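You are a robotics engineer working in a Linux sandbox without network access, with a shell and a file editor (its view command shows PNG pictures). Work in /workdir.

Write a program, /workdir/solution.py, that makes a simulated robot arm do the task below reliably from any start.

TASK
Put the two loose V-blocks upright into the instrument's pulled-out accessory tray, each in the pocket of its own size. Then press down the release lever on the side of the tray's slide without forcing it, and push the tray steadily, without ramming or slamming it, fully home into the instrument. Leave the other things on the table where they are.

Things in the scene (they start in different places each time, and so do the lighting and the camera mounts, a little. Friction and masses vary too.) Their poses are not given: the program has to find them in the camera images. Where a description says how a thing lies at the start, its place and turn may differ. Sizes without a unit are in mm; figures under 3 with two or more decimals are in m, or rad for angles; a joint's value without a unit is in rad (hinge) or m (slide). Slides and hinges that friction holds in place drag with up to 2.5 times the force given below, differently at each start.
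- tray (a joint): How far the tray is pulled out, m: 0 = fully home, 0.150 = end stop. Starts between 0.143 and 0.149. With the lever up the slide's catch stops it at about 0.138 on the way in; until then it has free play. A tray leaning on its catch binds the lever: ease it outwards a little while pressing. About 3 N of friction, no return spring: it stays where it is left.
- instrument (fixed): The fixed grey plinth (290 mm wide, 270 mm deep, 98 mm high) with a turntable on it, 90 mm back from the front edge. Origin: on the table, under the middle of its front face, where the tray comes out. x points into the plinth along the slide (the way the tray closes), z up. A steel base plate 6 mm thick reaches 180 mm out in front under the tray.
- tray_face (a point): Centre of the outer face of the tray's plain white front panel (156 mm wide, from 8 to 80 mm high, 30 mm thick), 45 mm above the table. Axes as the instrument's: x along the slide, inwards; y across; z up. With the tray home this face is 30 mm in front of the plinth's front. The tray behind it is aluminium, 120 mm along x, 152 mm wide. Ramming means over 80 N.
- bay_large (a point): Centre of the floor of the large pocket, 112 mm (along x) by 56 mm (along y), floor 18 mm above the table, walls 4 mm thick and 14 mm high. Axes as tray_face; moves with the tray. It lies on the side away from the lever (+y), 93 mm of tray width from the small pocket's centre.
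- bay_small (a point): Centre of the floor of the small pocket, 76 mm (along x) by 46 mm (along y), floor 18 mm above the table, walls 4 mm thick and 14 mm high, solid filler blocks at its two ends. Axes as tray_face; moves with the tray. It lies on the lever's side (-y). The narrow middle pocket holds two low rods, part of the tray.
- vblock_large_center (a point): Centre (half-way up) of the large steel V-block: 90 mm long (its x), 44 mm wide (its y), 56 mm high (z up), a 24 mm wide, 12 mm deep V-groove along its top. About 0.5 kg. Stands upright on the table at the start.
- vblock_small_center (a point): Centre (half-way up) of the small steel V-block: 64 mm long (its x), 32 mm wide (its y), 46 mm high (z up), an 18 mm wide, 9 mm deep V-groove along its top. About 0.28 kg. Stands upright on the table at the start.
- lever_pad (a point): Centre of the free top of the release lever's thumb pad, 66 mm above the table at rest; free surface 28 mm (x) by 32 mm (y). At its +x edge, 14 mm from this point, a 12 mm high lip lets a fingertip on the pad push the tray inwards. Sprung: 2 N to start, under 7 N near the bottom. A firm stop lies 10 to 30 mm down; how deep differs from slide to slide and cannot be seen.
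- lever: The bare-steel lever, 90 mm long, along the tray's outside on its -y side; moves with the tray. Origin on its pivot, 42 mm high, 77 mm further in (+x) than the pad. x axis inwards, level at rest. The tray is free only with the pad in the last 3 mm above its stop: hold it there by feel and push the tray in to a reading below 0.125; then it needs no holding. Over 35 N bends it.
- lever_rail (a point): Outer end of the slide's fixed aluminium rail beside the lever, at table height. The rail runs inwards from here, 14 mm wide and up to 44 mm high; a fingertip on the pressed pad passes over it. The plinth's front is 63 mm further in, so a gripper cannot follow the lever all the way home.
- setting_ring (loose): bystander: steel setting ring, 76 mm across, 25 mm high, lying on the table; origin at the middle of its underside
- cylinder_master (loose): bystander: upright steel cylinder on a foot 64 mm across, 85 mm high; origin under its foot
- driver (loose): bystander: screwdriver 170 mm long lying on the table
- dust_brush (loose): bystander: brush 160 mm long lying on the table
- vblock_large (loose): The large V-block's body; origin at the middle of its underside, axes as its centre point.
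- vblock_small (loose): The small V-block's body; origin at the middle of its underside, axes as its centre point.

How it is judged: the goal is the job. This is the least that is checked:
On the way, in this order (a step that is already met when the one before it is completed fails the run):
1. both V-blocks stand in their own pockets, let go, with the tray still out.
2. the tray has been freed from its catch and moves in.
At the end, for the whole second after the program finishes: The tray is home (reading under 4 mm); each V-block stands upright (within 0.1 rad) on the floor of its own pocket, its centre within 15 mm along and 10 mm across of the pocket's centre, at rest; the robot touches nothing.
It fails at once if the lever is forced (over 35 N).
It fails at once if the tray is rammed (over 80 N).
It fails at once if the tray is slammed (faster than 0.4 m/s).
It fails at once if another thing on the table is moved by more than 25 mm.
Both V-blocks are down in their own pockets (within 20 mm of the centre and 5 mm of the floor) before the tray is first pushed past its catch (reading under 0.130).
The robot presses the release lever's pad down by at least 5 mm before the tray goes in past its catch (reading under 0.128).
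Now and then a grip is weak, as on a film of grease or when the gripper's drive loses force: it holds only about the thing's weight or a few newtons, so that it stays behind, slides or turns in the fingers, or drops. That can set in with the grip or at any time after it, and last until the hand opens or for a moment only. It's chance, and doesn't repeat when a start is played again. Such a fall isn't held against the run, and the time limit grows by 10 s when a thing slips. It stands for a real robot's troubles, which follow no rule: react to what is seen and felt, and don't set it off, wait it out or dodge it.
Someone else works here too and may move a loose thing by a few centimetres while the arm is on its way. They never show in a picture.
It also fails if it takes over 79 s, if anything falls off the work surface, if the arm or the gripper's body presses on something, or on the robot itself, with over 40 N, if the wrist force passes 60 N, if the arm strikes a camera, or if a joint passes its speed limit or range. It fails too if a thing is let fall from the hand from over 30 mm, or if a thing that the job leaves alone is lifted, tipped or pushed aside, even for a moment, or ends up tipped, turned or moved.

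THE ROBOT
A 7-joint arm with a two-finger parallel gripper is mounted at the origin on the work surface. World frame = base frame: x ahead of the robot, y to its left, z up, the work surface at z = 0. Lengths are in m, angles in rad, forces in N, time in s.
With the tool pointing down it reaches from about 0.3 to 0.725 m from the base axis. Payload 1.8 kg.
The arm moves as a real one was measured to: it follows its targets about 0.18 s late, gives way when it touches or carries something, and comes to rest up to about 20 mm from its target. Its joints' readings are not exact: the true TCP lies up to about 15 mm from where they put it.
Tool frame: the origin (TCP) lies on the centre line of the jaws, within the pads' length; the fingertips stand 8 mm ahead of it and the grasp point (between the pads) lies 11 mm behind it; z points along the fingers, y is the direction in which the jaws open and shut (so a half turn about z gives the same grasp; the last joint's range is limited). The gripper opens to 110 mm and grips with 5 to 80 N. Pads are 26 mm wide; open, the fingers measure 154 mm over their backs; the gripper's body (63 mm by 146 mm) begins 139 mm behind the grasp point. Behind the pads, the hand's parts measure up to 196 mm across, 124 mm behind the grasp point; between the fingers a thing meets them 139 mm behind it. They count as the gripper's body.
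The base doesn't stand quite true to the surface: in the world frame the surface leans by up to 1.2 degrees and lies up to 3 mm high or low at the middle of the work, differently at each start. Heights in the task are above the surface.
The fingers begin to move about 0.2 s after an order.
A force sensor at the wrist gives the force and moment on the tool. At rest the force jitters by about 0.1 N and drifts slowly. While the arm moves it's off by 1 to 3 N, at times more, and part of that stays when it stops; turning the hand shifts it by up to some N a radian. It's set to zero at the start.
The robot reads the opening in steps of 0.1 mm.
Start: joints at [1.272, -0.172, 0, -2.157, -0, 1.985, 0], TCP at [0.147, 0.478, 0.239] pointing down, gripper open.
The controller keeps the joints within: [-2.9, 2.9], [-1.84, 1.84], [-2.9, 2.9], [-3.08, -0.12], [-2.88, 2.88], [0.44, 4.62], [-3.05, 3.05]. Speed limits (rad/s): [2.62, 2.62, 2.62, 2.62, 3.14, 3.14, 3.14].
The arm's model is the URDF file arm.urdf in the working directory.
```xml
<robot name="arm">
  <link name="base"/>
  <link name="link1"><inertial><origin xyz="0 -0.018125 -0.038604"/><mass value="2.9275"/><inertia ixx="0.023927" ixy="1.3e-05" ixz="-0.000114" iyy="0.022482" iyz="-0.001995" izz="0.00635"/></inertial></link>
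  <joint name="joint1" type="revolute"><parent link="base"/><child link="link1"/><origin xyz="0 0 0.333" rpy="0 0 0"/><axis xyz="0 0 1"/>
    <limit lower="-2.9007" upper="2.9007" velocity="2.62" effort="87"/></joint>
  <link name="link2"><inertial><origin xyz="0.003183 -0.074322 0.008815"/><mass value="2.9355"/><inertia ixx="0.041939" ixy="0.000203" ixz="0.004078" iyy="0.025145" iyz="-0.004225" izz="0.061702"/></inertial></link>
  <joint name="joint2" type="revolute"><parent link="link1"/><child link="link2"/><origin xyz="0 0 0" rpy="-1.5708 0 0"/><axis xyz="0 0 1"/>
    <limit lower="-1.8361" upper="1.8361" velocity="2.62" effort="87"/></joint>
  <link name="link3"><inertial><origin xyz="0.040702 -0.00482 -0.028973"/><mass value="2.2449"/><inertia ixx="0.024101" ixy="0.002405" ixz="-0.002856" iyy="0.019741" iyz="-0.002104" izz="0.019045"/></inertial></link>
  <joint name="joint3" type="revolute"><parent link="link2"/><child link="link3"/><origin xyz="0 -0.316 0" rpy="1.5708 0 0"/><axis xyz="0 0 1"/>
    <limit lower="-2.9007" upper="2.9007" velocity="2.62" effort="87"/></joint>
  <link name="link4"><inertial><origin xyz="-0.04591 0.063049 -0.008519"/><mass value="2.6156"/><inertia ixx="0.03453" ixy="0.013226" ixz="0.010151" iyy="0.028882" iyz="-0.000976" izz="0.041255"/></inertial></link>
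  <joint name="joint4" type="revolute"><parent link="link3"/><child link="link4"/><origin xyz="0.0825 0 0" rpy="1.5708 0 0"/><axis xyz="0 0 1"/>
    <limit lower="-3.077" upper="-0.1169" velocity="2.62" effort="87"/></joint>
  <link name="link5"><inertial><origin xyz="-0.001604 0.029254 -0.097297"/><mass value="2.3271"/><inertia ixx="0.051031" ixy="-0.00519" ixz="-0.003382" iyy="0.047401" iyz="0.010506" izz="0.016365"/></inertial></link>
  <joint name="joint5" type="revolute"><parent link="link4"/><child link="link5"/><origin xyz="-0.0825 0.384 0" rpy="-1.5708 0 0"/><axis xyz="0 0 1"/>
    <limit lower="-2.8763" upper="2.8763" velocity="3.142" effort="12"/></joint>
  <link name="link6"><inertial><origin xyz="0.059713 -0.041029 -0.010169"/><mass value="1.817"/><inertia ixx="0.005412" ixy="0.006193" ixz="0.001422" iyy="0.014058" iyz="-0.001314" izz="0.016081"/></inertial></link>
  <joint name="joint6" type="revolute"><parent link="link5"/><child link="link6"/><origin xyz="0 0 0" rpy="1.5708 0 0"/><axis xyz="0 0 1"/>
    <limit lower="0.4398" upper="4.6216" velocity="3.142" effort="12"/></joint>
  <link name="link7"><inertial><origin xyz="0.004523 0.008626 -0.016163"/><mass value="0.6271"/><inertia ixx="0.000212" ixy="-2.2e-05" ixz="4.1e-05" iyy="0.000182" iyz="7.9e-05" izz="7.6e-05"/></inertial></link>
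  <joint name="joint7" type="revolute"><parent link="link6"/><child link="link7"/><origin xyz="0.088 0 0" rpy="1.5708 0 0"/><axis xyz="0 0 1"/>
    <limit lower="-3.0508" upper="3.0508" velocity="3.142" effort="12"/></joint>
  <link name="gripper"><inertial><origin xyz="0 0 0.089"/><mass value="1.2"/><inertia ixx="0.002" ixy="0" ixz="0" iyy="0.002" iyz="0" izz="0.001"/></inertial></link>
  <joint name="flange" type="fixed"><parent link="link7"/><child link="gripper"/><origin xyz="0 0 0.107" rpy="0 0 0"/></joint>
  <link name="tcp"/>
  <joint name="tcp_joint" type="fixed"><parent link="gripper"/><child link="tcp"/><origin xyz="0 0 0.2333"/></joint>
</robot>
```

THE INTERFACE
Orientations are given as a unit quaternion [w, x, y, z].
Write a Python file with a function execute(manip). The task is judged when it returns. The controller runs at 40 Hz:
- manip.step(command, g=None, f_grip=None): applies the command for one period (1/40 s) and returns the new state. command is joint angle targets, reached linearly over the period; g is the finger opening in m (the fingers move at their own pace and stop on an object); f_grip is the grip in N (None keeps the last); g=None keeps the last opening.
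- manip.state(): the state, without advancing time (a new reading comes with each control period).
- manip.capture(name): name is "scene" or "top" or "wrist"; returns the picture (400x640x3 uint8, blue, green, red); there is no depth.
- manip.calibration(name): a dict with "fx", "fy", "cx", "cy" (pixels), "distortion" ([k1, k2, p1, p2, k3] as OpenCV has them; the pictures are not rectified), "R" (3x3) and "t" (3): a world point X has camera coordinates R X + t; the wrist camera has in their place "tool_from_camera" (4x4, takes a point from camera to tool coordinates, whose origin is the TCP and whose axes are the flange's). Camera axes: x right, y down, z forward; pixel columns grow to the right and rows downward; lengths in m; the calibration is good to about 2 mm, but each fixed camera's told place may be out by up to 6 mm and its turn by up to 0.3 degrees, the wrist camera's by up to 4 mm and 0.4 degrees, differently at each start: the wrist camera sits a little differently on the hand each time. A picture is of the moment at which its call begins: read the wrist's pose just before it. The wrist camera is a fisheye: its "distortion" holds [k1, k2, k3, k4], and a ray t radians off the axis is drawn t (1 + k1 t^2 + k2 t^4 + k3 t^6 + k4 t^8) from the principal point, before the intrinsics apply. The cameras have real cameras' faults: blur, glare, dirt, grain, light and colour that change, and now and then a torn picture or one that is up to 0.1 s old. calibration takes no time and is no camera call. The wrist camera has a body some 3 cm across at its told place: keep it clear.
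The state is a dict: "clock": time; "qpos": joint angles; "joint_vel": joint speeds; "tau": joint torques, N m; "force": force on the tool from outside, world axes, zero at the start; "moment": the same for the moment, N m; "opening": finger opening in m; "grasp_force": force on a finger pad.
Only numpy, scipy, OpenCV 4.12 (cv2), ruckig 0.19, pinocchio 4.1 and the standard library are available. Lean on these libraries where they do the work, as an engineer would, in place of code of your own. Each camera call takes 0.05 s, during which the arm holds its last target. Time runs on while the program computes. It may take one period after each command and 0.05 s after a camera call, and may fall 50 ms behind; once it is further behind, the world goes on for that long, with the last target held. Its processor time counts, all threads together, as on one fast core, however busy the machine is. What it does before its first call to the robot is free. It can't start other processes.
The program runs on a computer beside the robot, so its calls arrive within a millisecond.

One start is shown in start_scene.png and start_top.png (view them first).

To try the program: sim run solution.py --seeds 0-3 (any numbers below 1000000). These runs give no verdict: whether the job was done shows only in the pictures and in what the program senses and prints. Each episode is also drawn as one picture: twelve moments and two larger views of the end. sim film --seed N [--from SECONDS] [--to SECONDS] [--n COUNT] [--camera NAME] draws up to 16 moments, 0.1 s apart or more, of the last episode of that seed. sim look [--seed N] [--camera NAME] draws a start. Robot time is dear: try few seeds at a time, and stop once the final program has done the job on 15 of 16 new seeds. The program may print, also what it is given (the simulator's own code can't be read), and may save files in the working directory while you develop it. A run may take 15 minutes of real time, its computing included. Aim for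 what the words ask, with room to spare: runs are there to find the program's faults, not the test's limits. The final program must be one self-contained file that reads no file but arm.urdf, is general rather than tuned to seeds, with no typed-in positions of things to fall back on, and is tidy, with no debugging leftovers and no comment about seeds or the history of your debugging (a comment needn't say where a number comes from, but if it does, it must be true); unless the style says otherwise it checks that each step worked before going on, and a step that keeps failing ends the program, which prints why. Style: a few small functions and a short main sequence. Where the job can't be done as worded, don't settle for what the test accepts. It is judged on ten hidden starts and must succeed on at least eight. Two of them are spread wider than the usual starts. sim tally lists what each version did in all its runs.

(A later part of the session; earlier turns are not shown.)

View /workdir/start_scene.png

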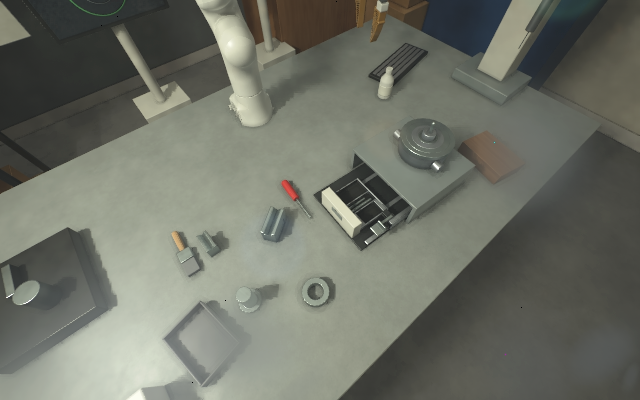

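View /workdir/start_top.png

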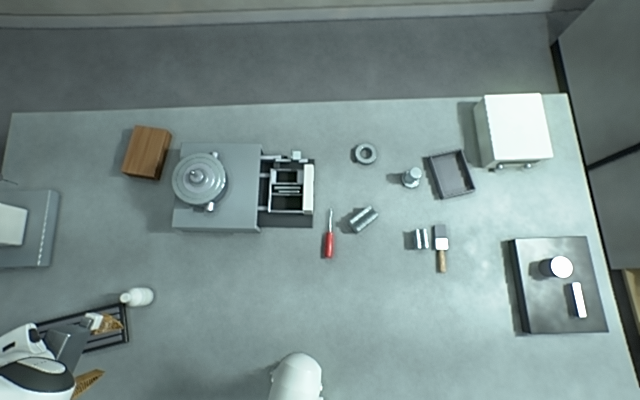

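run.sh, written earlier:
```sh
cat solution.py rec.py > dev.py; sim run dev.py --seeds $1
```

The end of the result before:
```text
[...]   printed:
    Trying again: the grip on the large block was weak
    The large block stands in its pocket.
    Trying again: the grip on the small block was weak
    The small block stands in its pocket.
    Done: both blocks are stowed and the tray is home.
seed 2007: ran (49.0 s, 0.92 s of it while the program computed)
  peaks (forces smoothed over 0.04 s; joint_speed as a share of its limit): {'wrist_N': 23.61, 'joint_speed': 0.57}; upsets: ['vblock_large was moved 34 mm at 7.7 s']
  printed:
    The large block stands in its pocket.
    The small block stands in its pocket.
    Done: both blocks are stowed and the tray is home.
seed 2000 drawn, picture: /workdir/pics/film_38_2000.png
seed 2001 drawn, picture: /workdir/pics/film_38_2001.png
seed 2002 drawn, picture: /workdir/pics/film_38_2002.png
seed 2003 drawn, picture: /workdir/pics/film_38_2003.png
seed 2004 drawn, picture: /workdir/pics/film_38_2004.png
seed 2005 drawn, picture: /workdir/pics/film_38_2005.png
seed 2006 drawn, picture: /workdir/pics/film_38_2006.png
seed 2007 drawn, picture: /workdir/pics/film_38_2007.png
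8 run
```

```bash
cd /workdir; sim run solution.py --seeds 2008-2015 | grep -v drawn; cat > ends.py <<'E'
import cv2,glob,numpy as np,sys
ims=[]
for s in range(int(sys.argv[1]),int(sys.argv[1])+8):
    f=cv2.imread(sorted(glob.glob(f'pics/film_*_{s}.png'))[-1])
    a=cv2.resize(f[0:225,0:300][60:225,40:260],(330,248)); b=cv2.resize(f[450:675,900:1200][60:225,40:260],(330,248)); w=f[800:1048,150:450]
    ims.append(np.hstack([a,b,w]))
cv2.imwrite(sys.argv[2],np.vstack([np.hstack(ims[i:i+2]) for i in range(0,8,2)]))
E
python3 ends.py 2000 e1.png; python3 ends.py 2008 e2.png
```

View /workdir/e1.png

View /workdir/e2.png

```text
seed 2008: ran (54.74 s, 1.17 s of it while the program computed)
  peaks (forces smoothed over 0.04 s; joint_speed as a share of its limit): {'wrist_N': 23.78, 'joint_speed': 0.64}
  printed:
    The large block stands in its pocket.
    Trying again: the grip on the small block was weak
    The small block stands in its pocket.
    Done: both blocks are stowed and the tray is home.
seed 2009: ran (48.88 s, 1.05 s of it while the program computed)
  peaks (forces smoothed over 0.04 s; joint_speed as a share of its limit): {'wrist_N': 23.75, 'joint_speed': 0.58}; upsets: ['vblock_large was moved 31 mm at 7.6 s']
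  printed:
    The large block stands in its pocket.
    The small block stands in its pocket.
    Done: both blocks are stowed and the tray is home.
seed 2010: ran (47.58 s, 1.06 s of it while the program computed)
  peaks (forces smoothed over 0.04 s; joint_speed as a share of its limit): {'wrist_N': 23.14, 'joint_speed': 0.71}
  printed:
    The large block stands in its pocket.
    The small block stands in its pocket.
    Done: both blocks are stowed and the tray is home.
seed 2011: ran (55.41 s, 1.08 s of it while the program computed)
  peaks (forces smoothed over 0.04 s; joint_speed as a share of its limit): {'wrist_N': 23.23, 'joint_speed': 0.72}; upsets: ['vblock_large was moved 30 mm at 8.1 s']
  printed:
    The large block stands in its pocket.
    Trying again: the grip on the small block was weak
    The small block stands in its pocket.
    Done: both blocks are stowed and the tray is home.
seed 2012: ran (49.03 s, 1.03 s of it while the program computed)
  peaks (forces smoothed over 0.04 s; joint_speed as a share of its limit): {'wrist_N': 23.48, 'joint_speed': 0.54}
  printed:
    The large block stands in its pocket.
    The small block stands in its pocket.
    Done: both blocks are stowed and the tray is home.
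seed 2013: ran (54.78 s, 1.08 s of it while the program computed)
  peaks (forces smoothed over 0.04 s; joint_speed as a share of its limit): {'wrist_N': 23.92, 'joint_speed': 0.62}; upsets: ['vblock_large was moved 24 mm at 7.5 s']
  printed:
    Trying again: the grip on the large block was weak
    The large block stands in its pocket.
    The small block stands in its pocket.
    Done: both blocks are stowed and the tray is home.
seed 2014: ran (48.23 s, 1.06 s of it while the program computed)
  peaks (forces smoothed over 0.04 s; joint_speed as a share of its limit): {'wrist_N': 23.62, 'joint_speed': 0.57}; upsets: ['vblock_large was moved 28 mm at 7.7 s']
  printed:
    The large block stands in its pocket.
    The small block stands in its pocket.
    Done: both blocks are stowed and the tray is home.
seed 2015: ran (48.37 s, 0.99 s of it while the program computed)
  peaks (forces smoothed over 0.04 s; joint_speed as a share of its limit): {'wrist_N': 23.81, 'joint_speed': 0.62}; upsets: ['vblock_large was moved 31 mm at 7.3 s']
  printed:
    The large block stands in its pocket.
    The small block stands in its pocket.
    Done: both blocks are stowed and the tray is home.
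8 run
```

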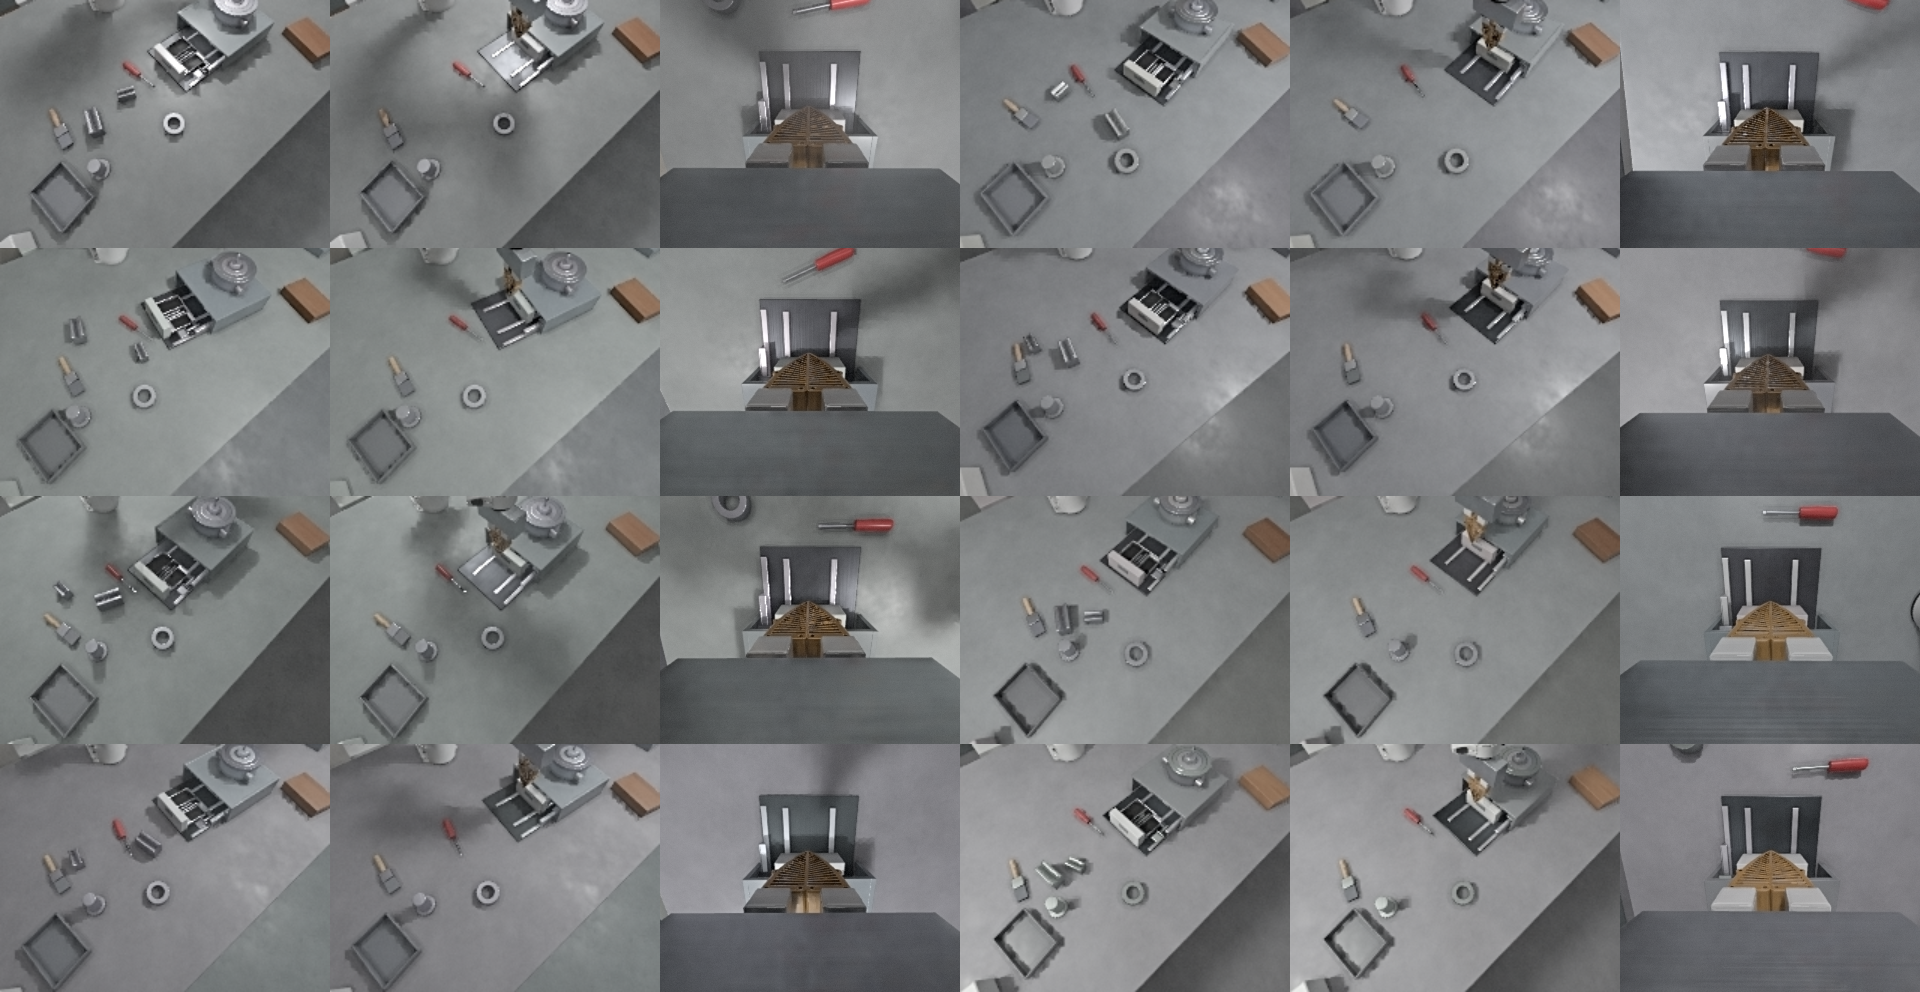

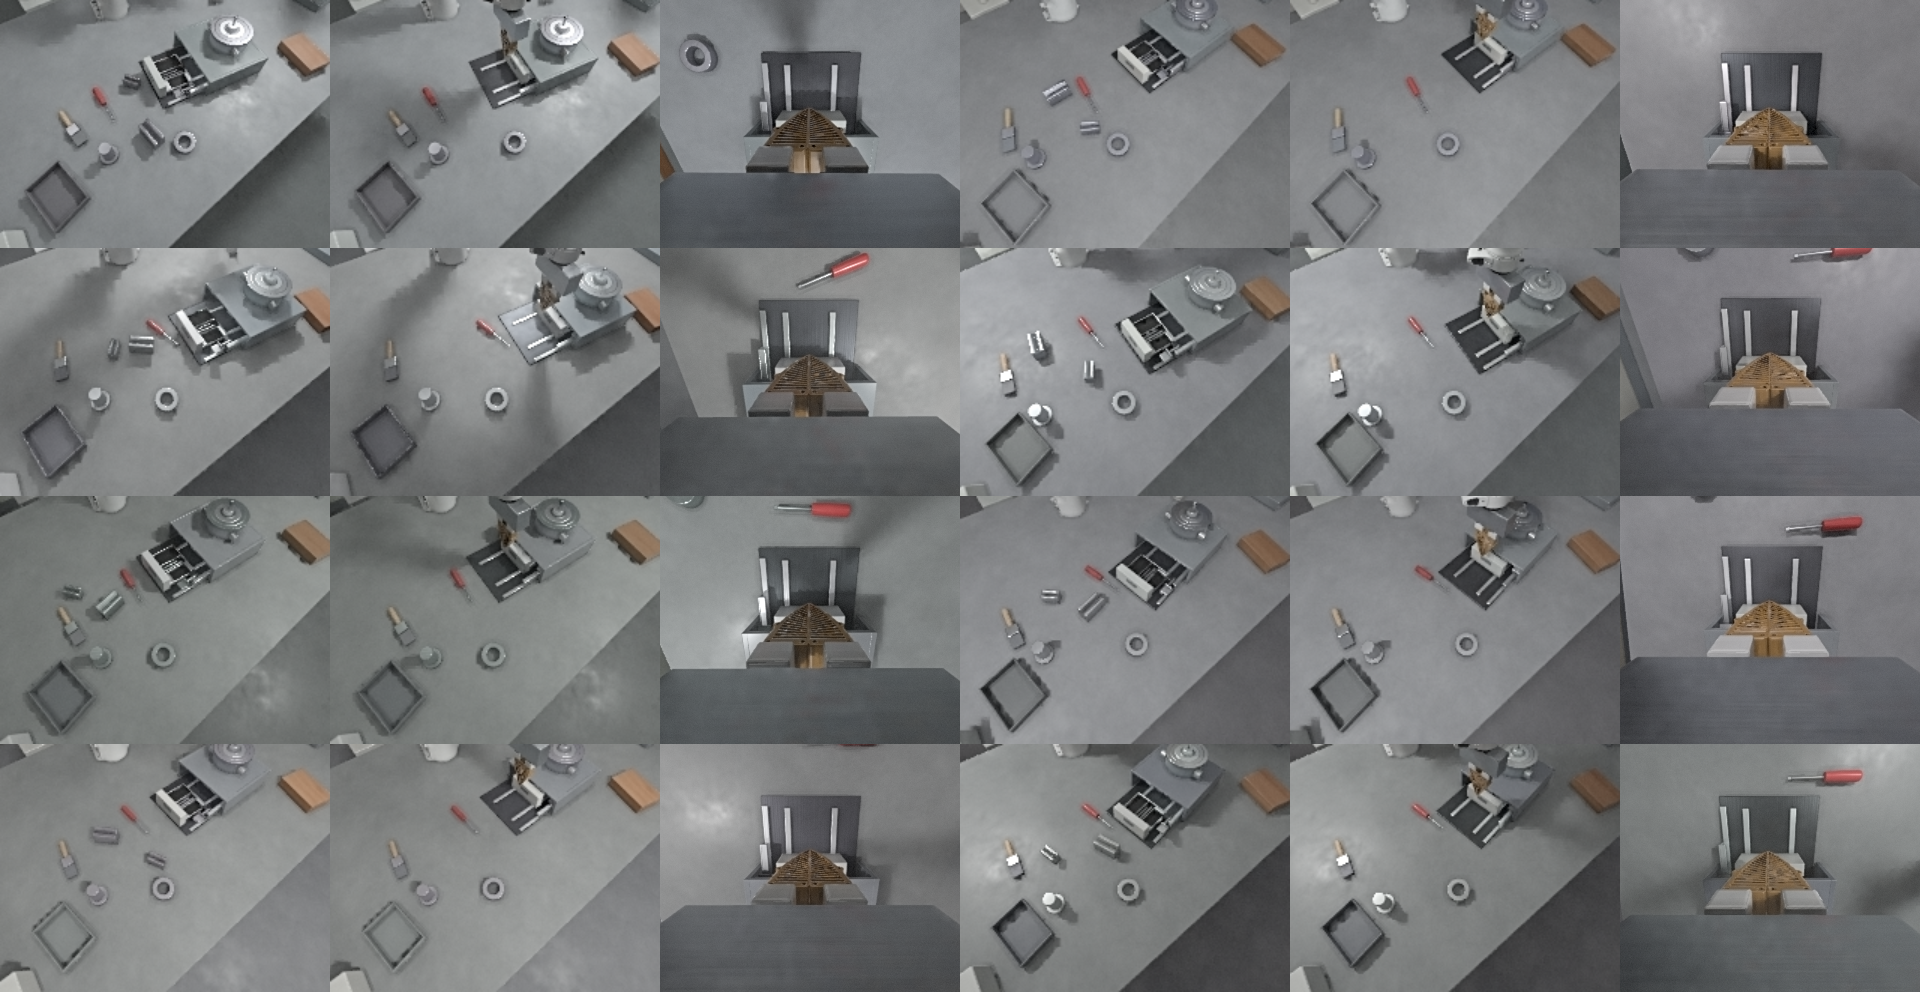

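```bash
cd /workdir; python3 - <<'E'
import subprocess,cv2,numpy as np
T=[47.68,47.68,48.52,49.42,47.56,48.11,64.94,49.0,54.74,48.88,47.58,55.41,49.03,54.78,48.23,48.37]; ims=[]
for i,t in enumerate(T):
    o=subprocess.run(f'sim film --seed {2000+i} --from {t-7.3:.1f} --to {t-7.1:.1f} --n 2 --camera wrist',shell=True,capture_output=True,text=True).stdout
    a=cv2.imread(o.split('picture:')[1].split()[0]); h,w=a.shape[:2]
    if i==0: print(a.shape)
    w=min(w,h*4//3); ims.append(cv2.resize(a[int(h*.22):int(h*.62),int(w*.33):int(w*.67)],(450,400),interpolation=cv2.INTER_CUBIC))
cv2.imwrite('m.png',np.vstack([np.hstack(ims[i:i+4]) for i in range(0,16,4)]))
E
sim tally | tail -40; md5sum solution.py
```

View /workdir/m.png

```text
(450, 1200, 3)
versions 1-2: 5 runs
version 3, dev.py: 1 runs, on seeds 1; peak wrist force 29 N, highest fall 0 mm, largest shift of a thing to be left alone 0 mm
version 4, dev.py: 4 runs, on seeds 2-5; peak wrist force 24 N, highest fall 55 mm, largest shift of a thing to be left alone 0 mm
version 5, dev.py: 6 runs, on seeds 4-9; peak wrist force 24 N, highest fall 49 mm, largest shift of a thing to be left alone 0 mm
version 6, dev.py: 1 runs, on seeds 10; peak wrist force 17 N, highest fall 82 mm, largest shift of a thing to be left alone 0 mm
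version 7, dev.py: 1 runs, on seeds 11; peak wrist force 23 N, highest fall 59 mm, largest shift of a thing to be left alone 0 mm
version 8, dev.py: 1 runs, on seeds 12; peak wrist force 8 N, highest fall 45 mm, largest shift of a thing to be left alone 0 mm
version 9, dev.py: 1 runs, on seeds 13; peak wrist force 17 N, highest fall 61 mm, largest shift of a thing to be left alone 0 mm
version 10, dev.py: 6 runs, on seeds 101-102,115,118,123,138; peak wrist force 24 N, highest fall 0 mm, largest shift of a thing to be left alone 0 mm
version 11, dev.py: 2 runs, on seeds 135,138; peak wrist force 24 N, highest fall 0 mm, largest shift of a thing to be left alone 0 mm
version 12, dev.py: 1 runs, on seeds 139; peak wrist force 24 N, highest fall 0 mm, largest shift of a thing to be left alone 0 mm
version 13, dev.py: 1 runs, on seeds 139; peak wrist force 10 N, highest fall 0 mm, largest shift of a thing to be left alone 0 mm
version 14, solution.py as it stands: 16 runs, on seeds 2000-2015; peak wrist force 24 N, highest fall 0 mm, largest shift of a thing to be left alone 0 mm
c181d510188f9afa976078959abcf083  solution.py
```

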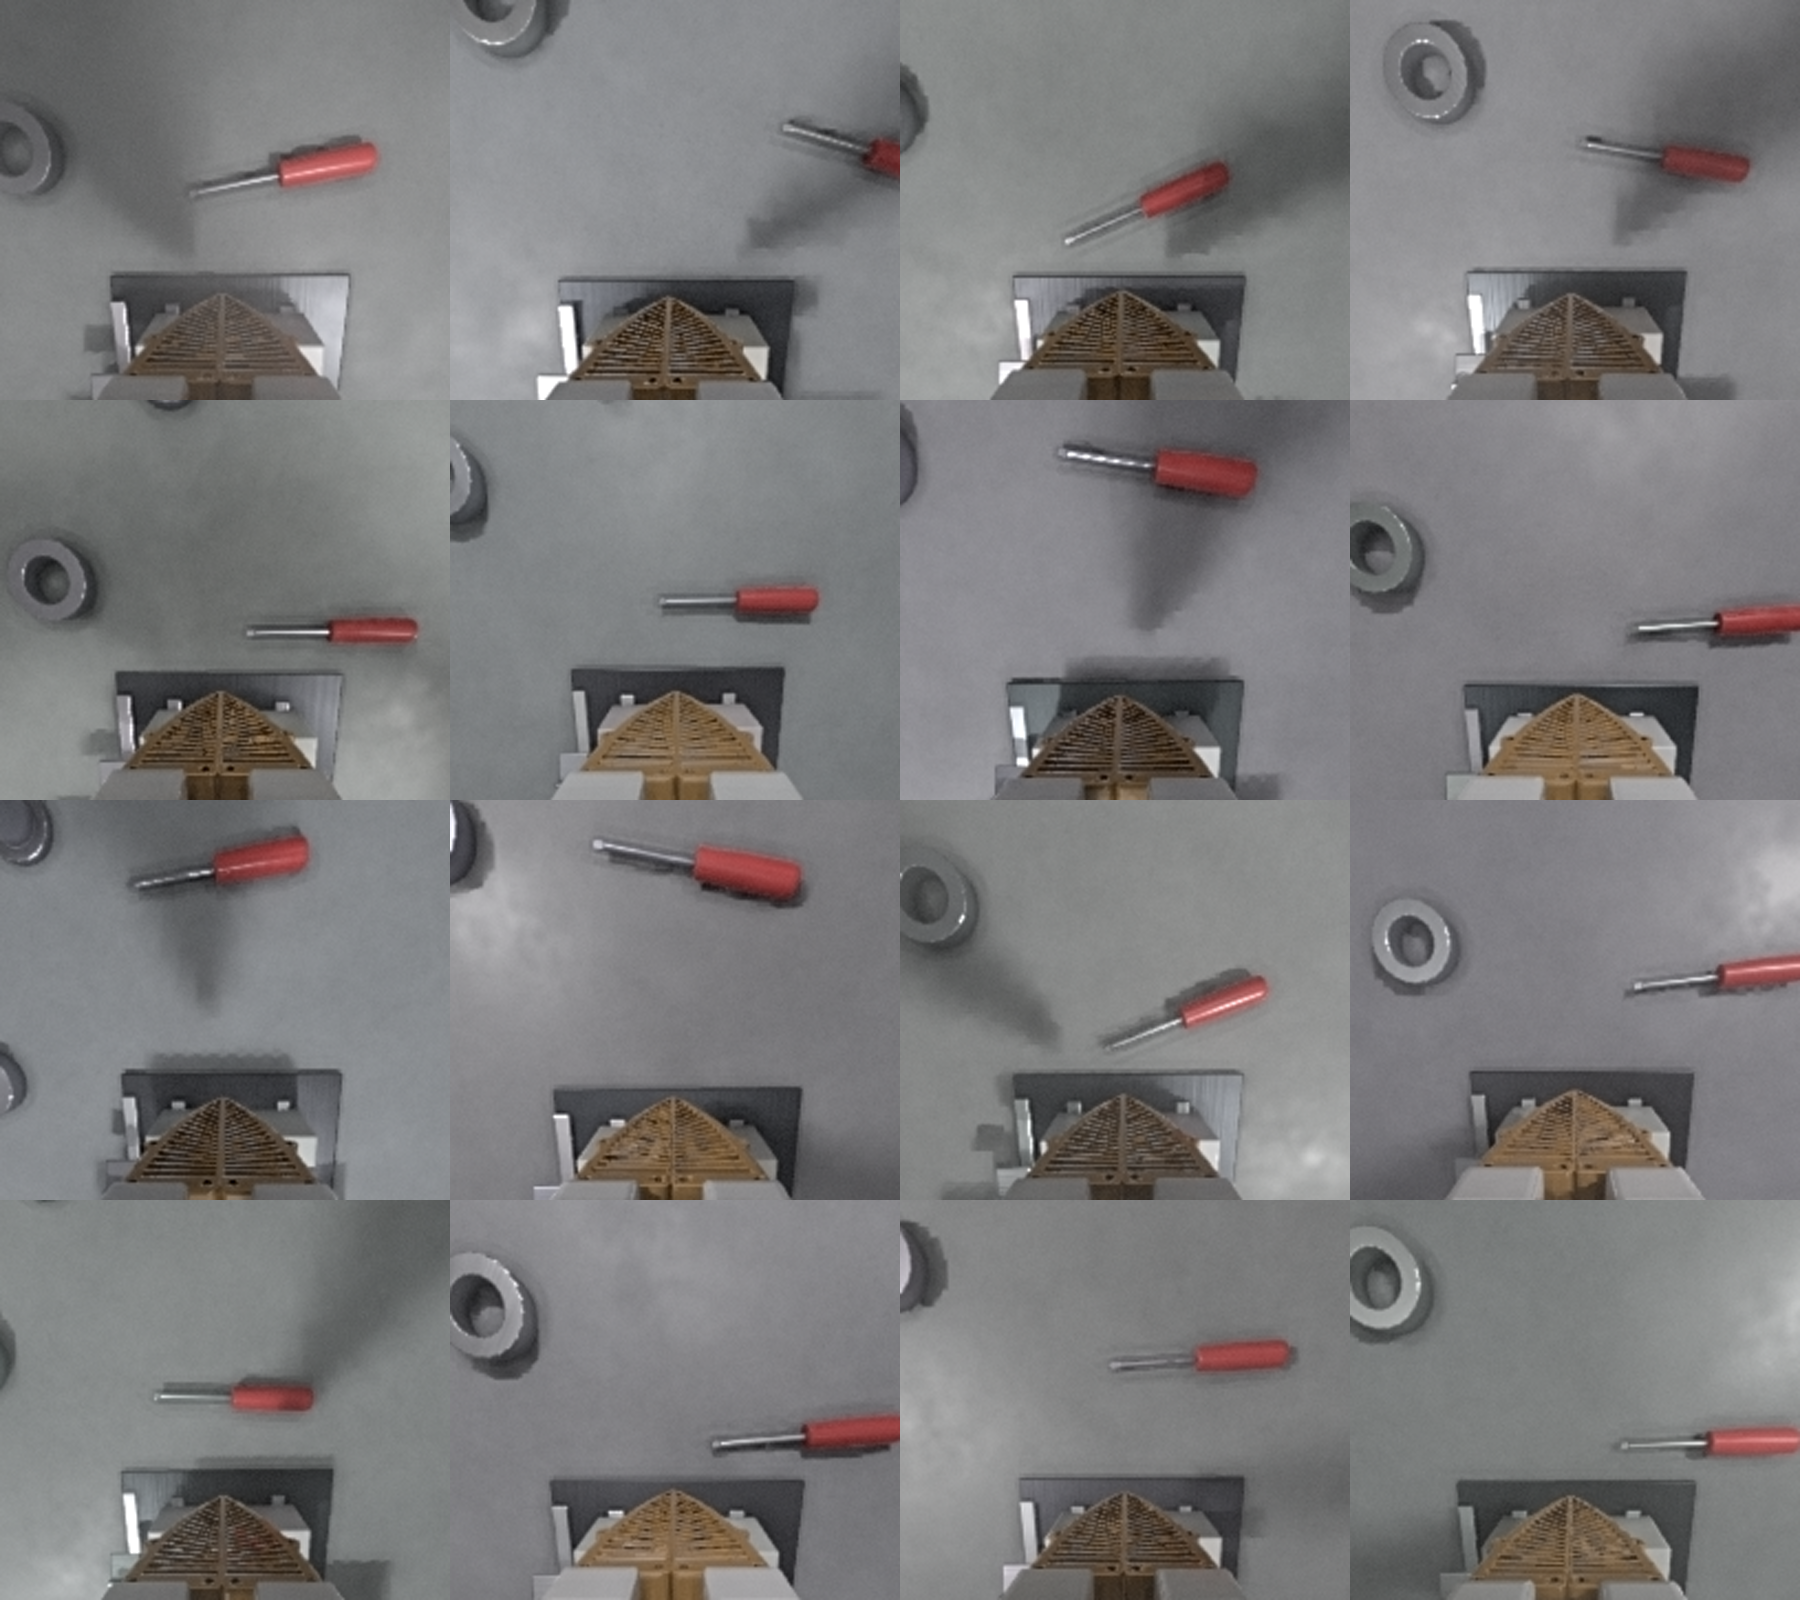

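```bash
cd /workdir; python3 - <<'E'
import subprocess,cv2,numpy as np
T=[47.68,47.68,48.52,49.42,47.56,48.11,64.94,49.0,54.74,48.88,47.58,55.41,49.03,54.78,48.23,48.37]; ims=[]
for i,t in enumerate(T):
    o=subprocess.run(f'sim film --seed {2000+i} --from {t-8.5:.1f} --to {t-8.3:.1f} --n 2 --camera wrist',shell=True,capture_output=True,text=True).stdout
    a=cv2.imread(o.split('picture:')[1].split()[0])
    ims.append(cv2.resize(a[160:270,235:365],(450,380),interpolation=cv2.INTER_CUBIC))
cv2.imwrite('m.png',np.vstack([np.hstack(ims[i:i+4]) for i in range(0,16,4)]))
E
mkdir -p dev && mv d old arm.py vis.py u.py t[0-9].py probe*.py main2.py ident.py tune.py rec.py inj*.py dev.py show.py lg.py diff.py ends.py run.sh p.npy e?.png m1.png z.png dev/; rm -rf __pycache__; ls; wc -l solution.py
```

View /workdir/m.png

```text
arm.urdf
dev
m.png
pics
solution.py
start_scene.png
start_top.png
642 solution.py
```

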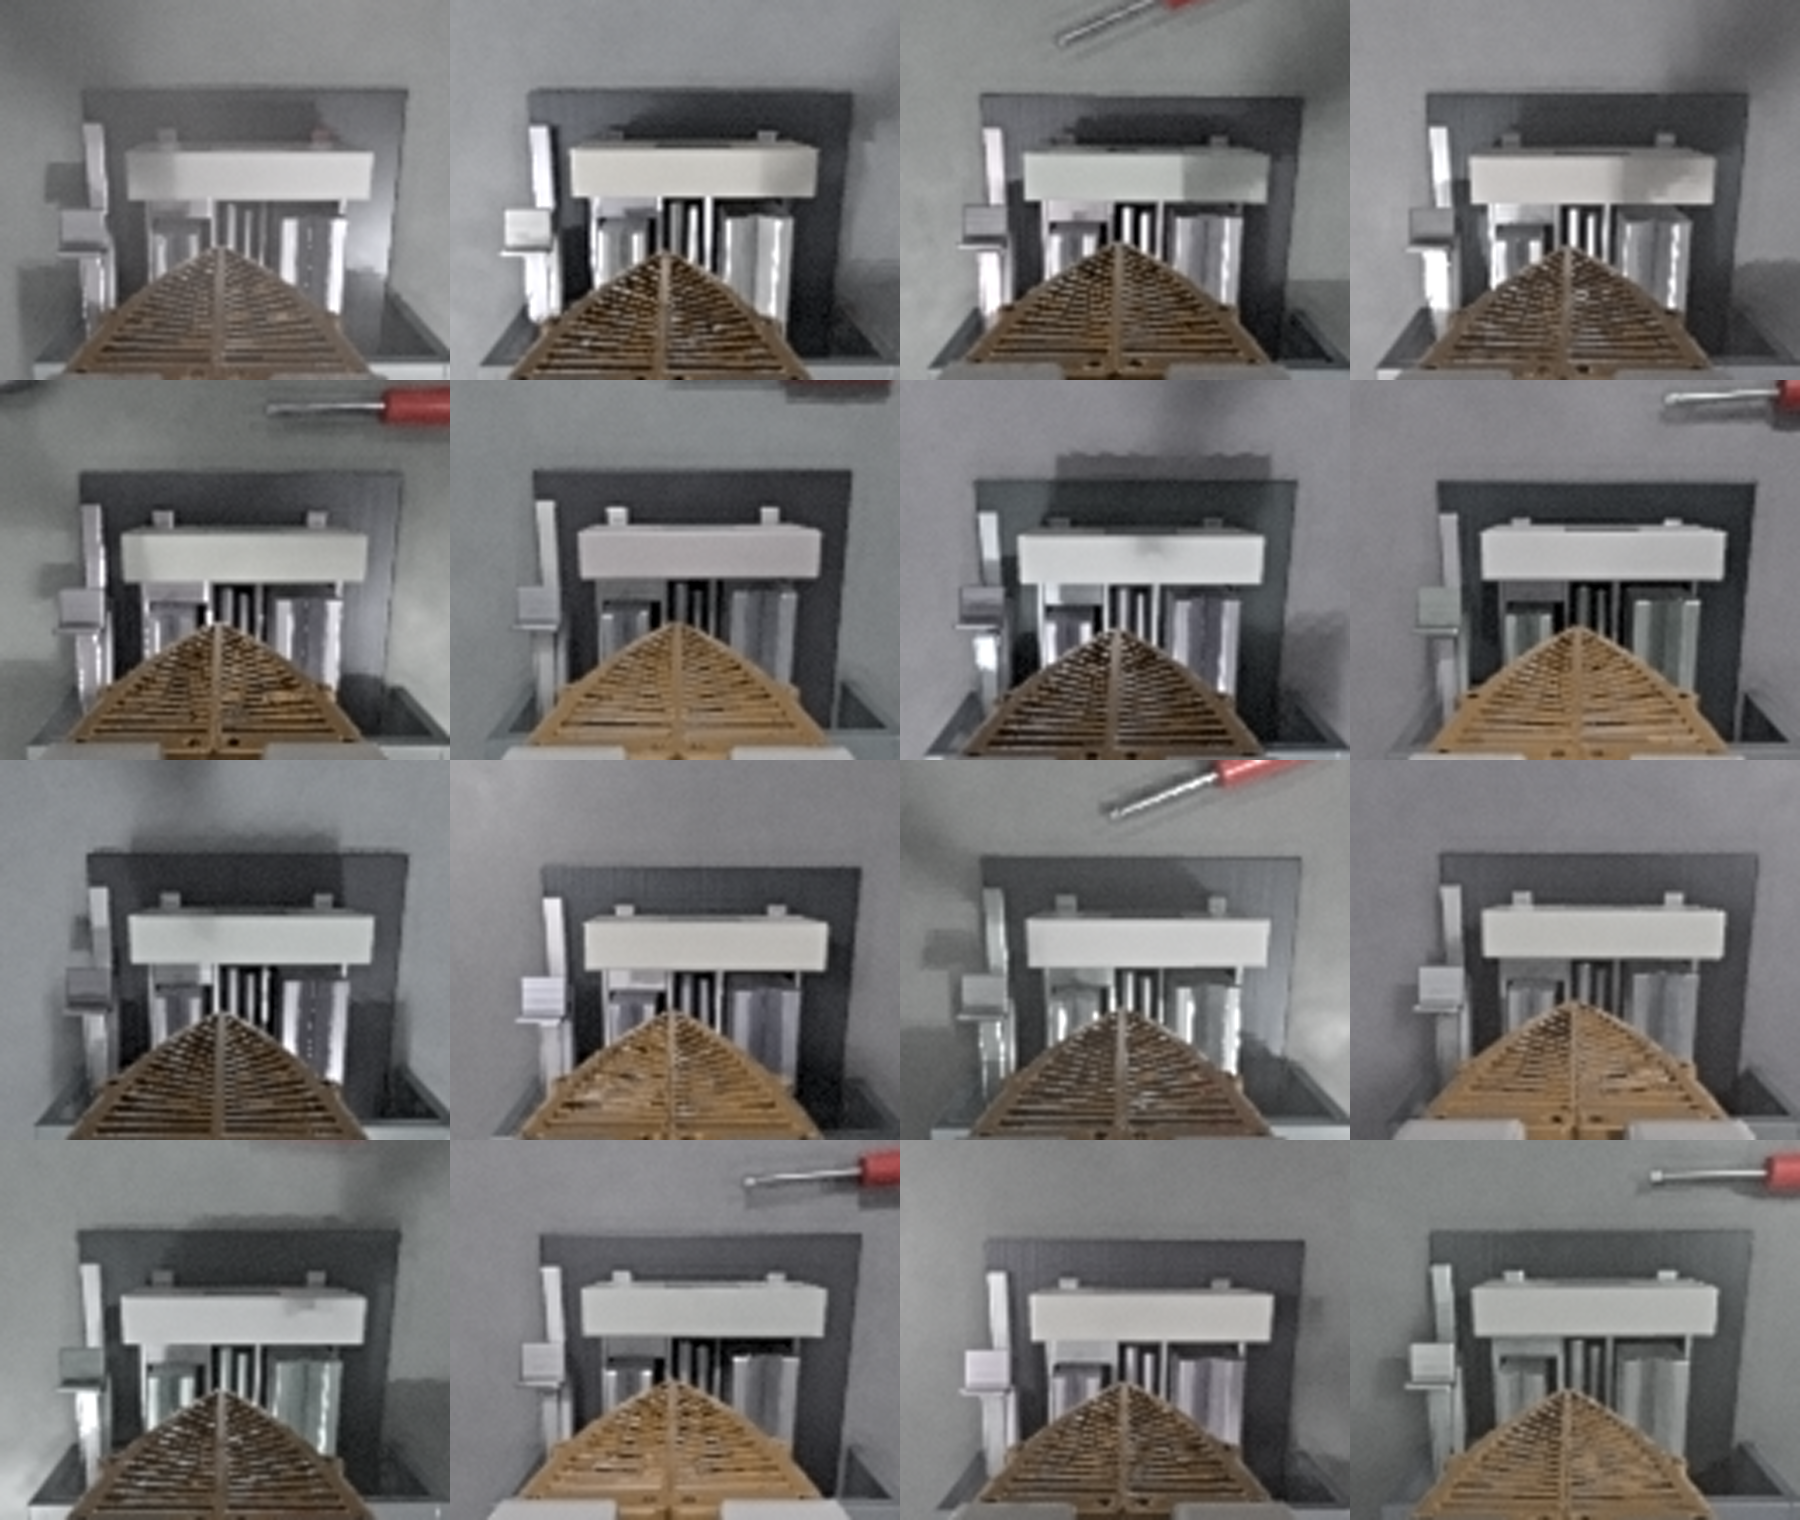

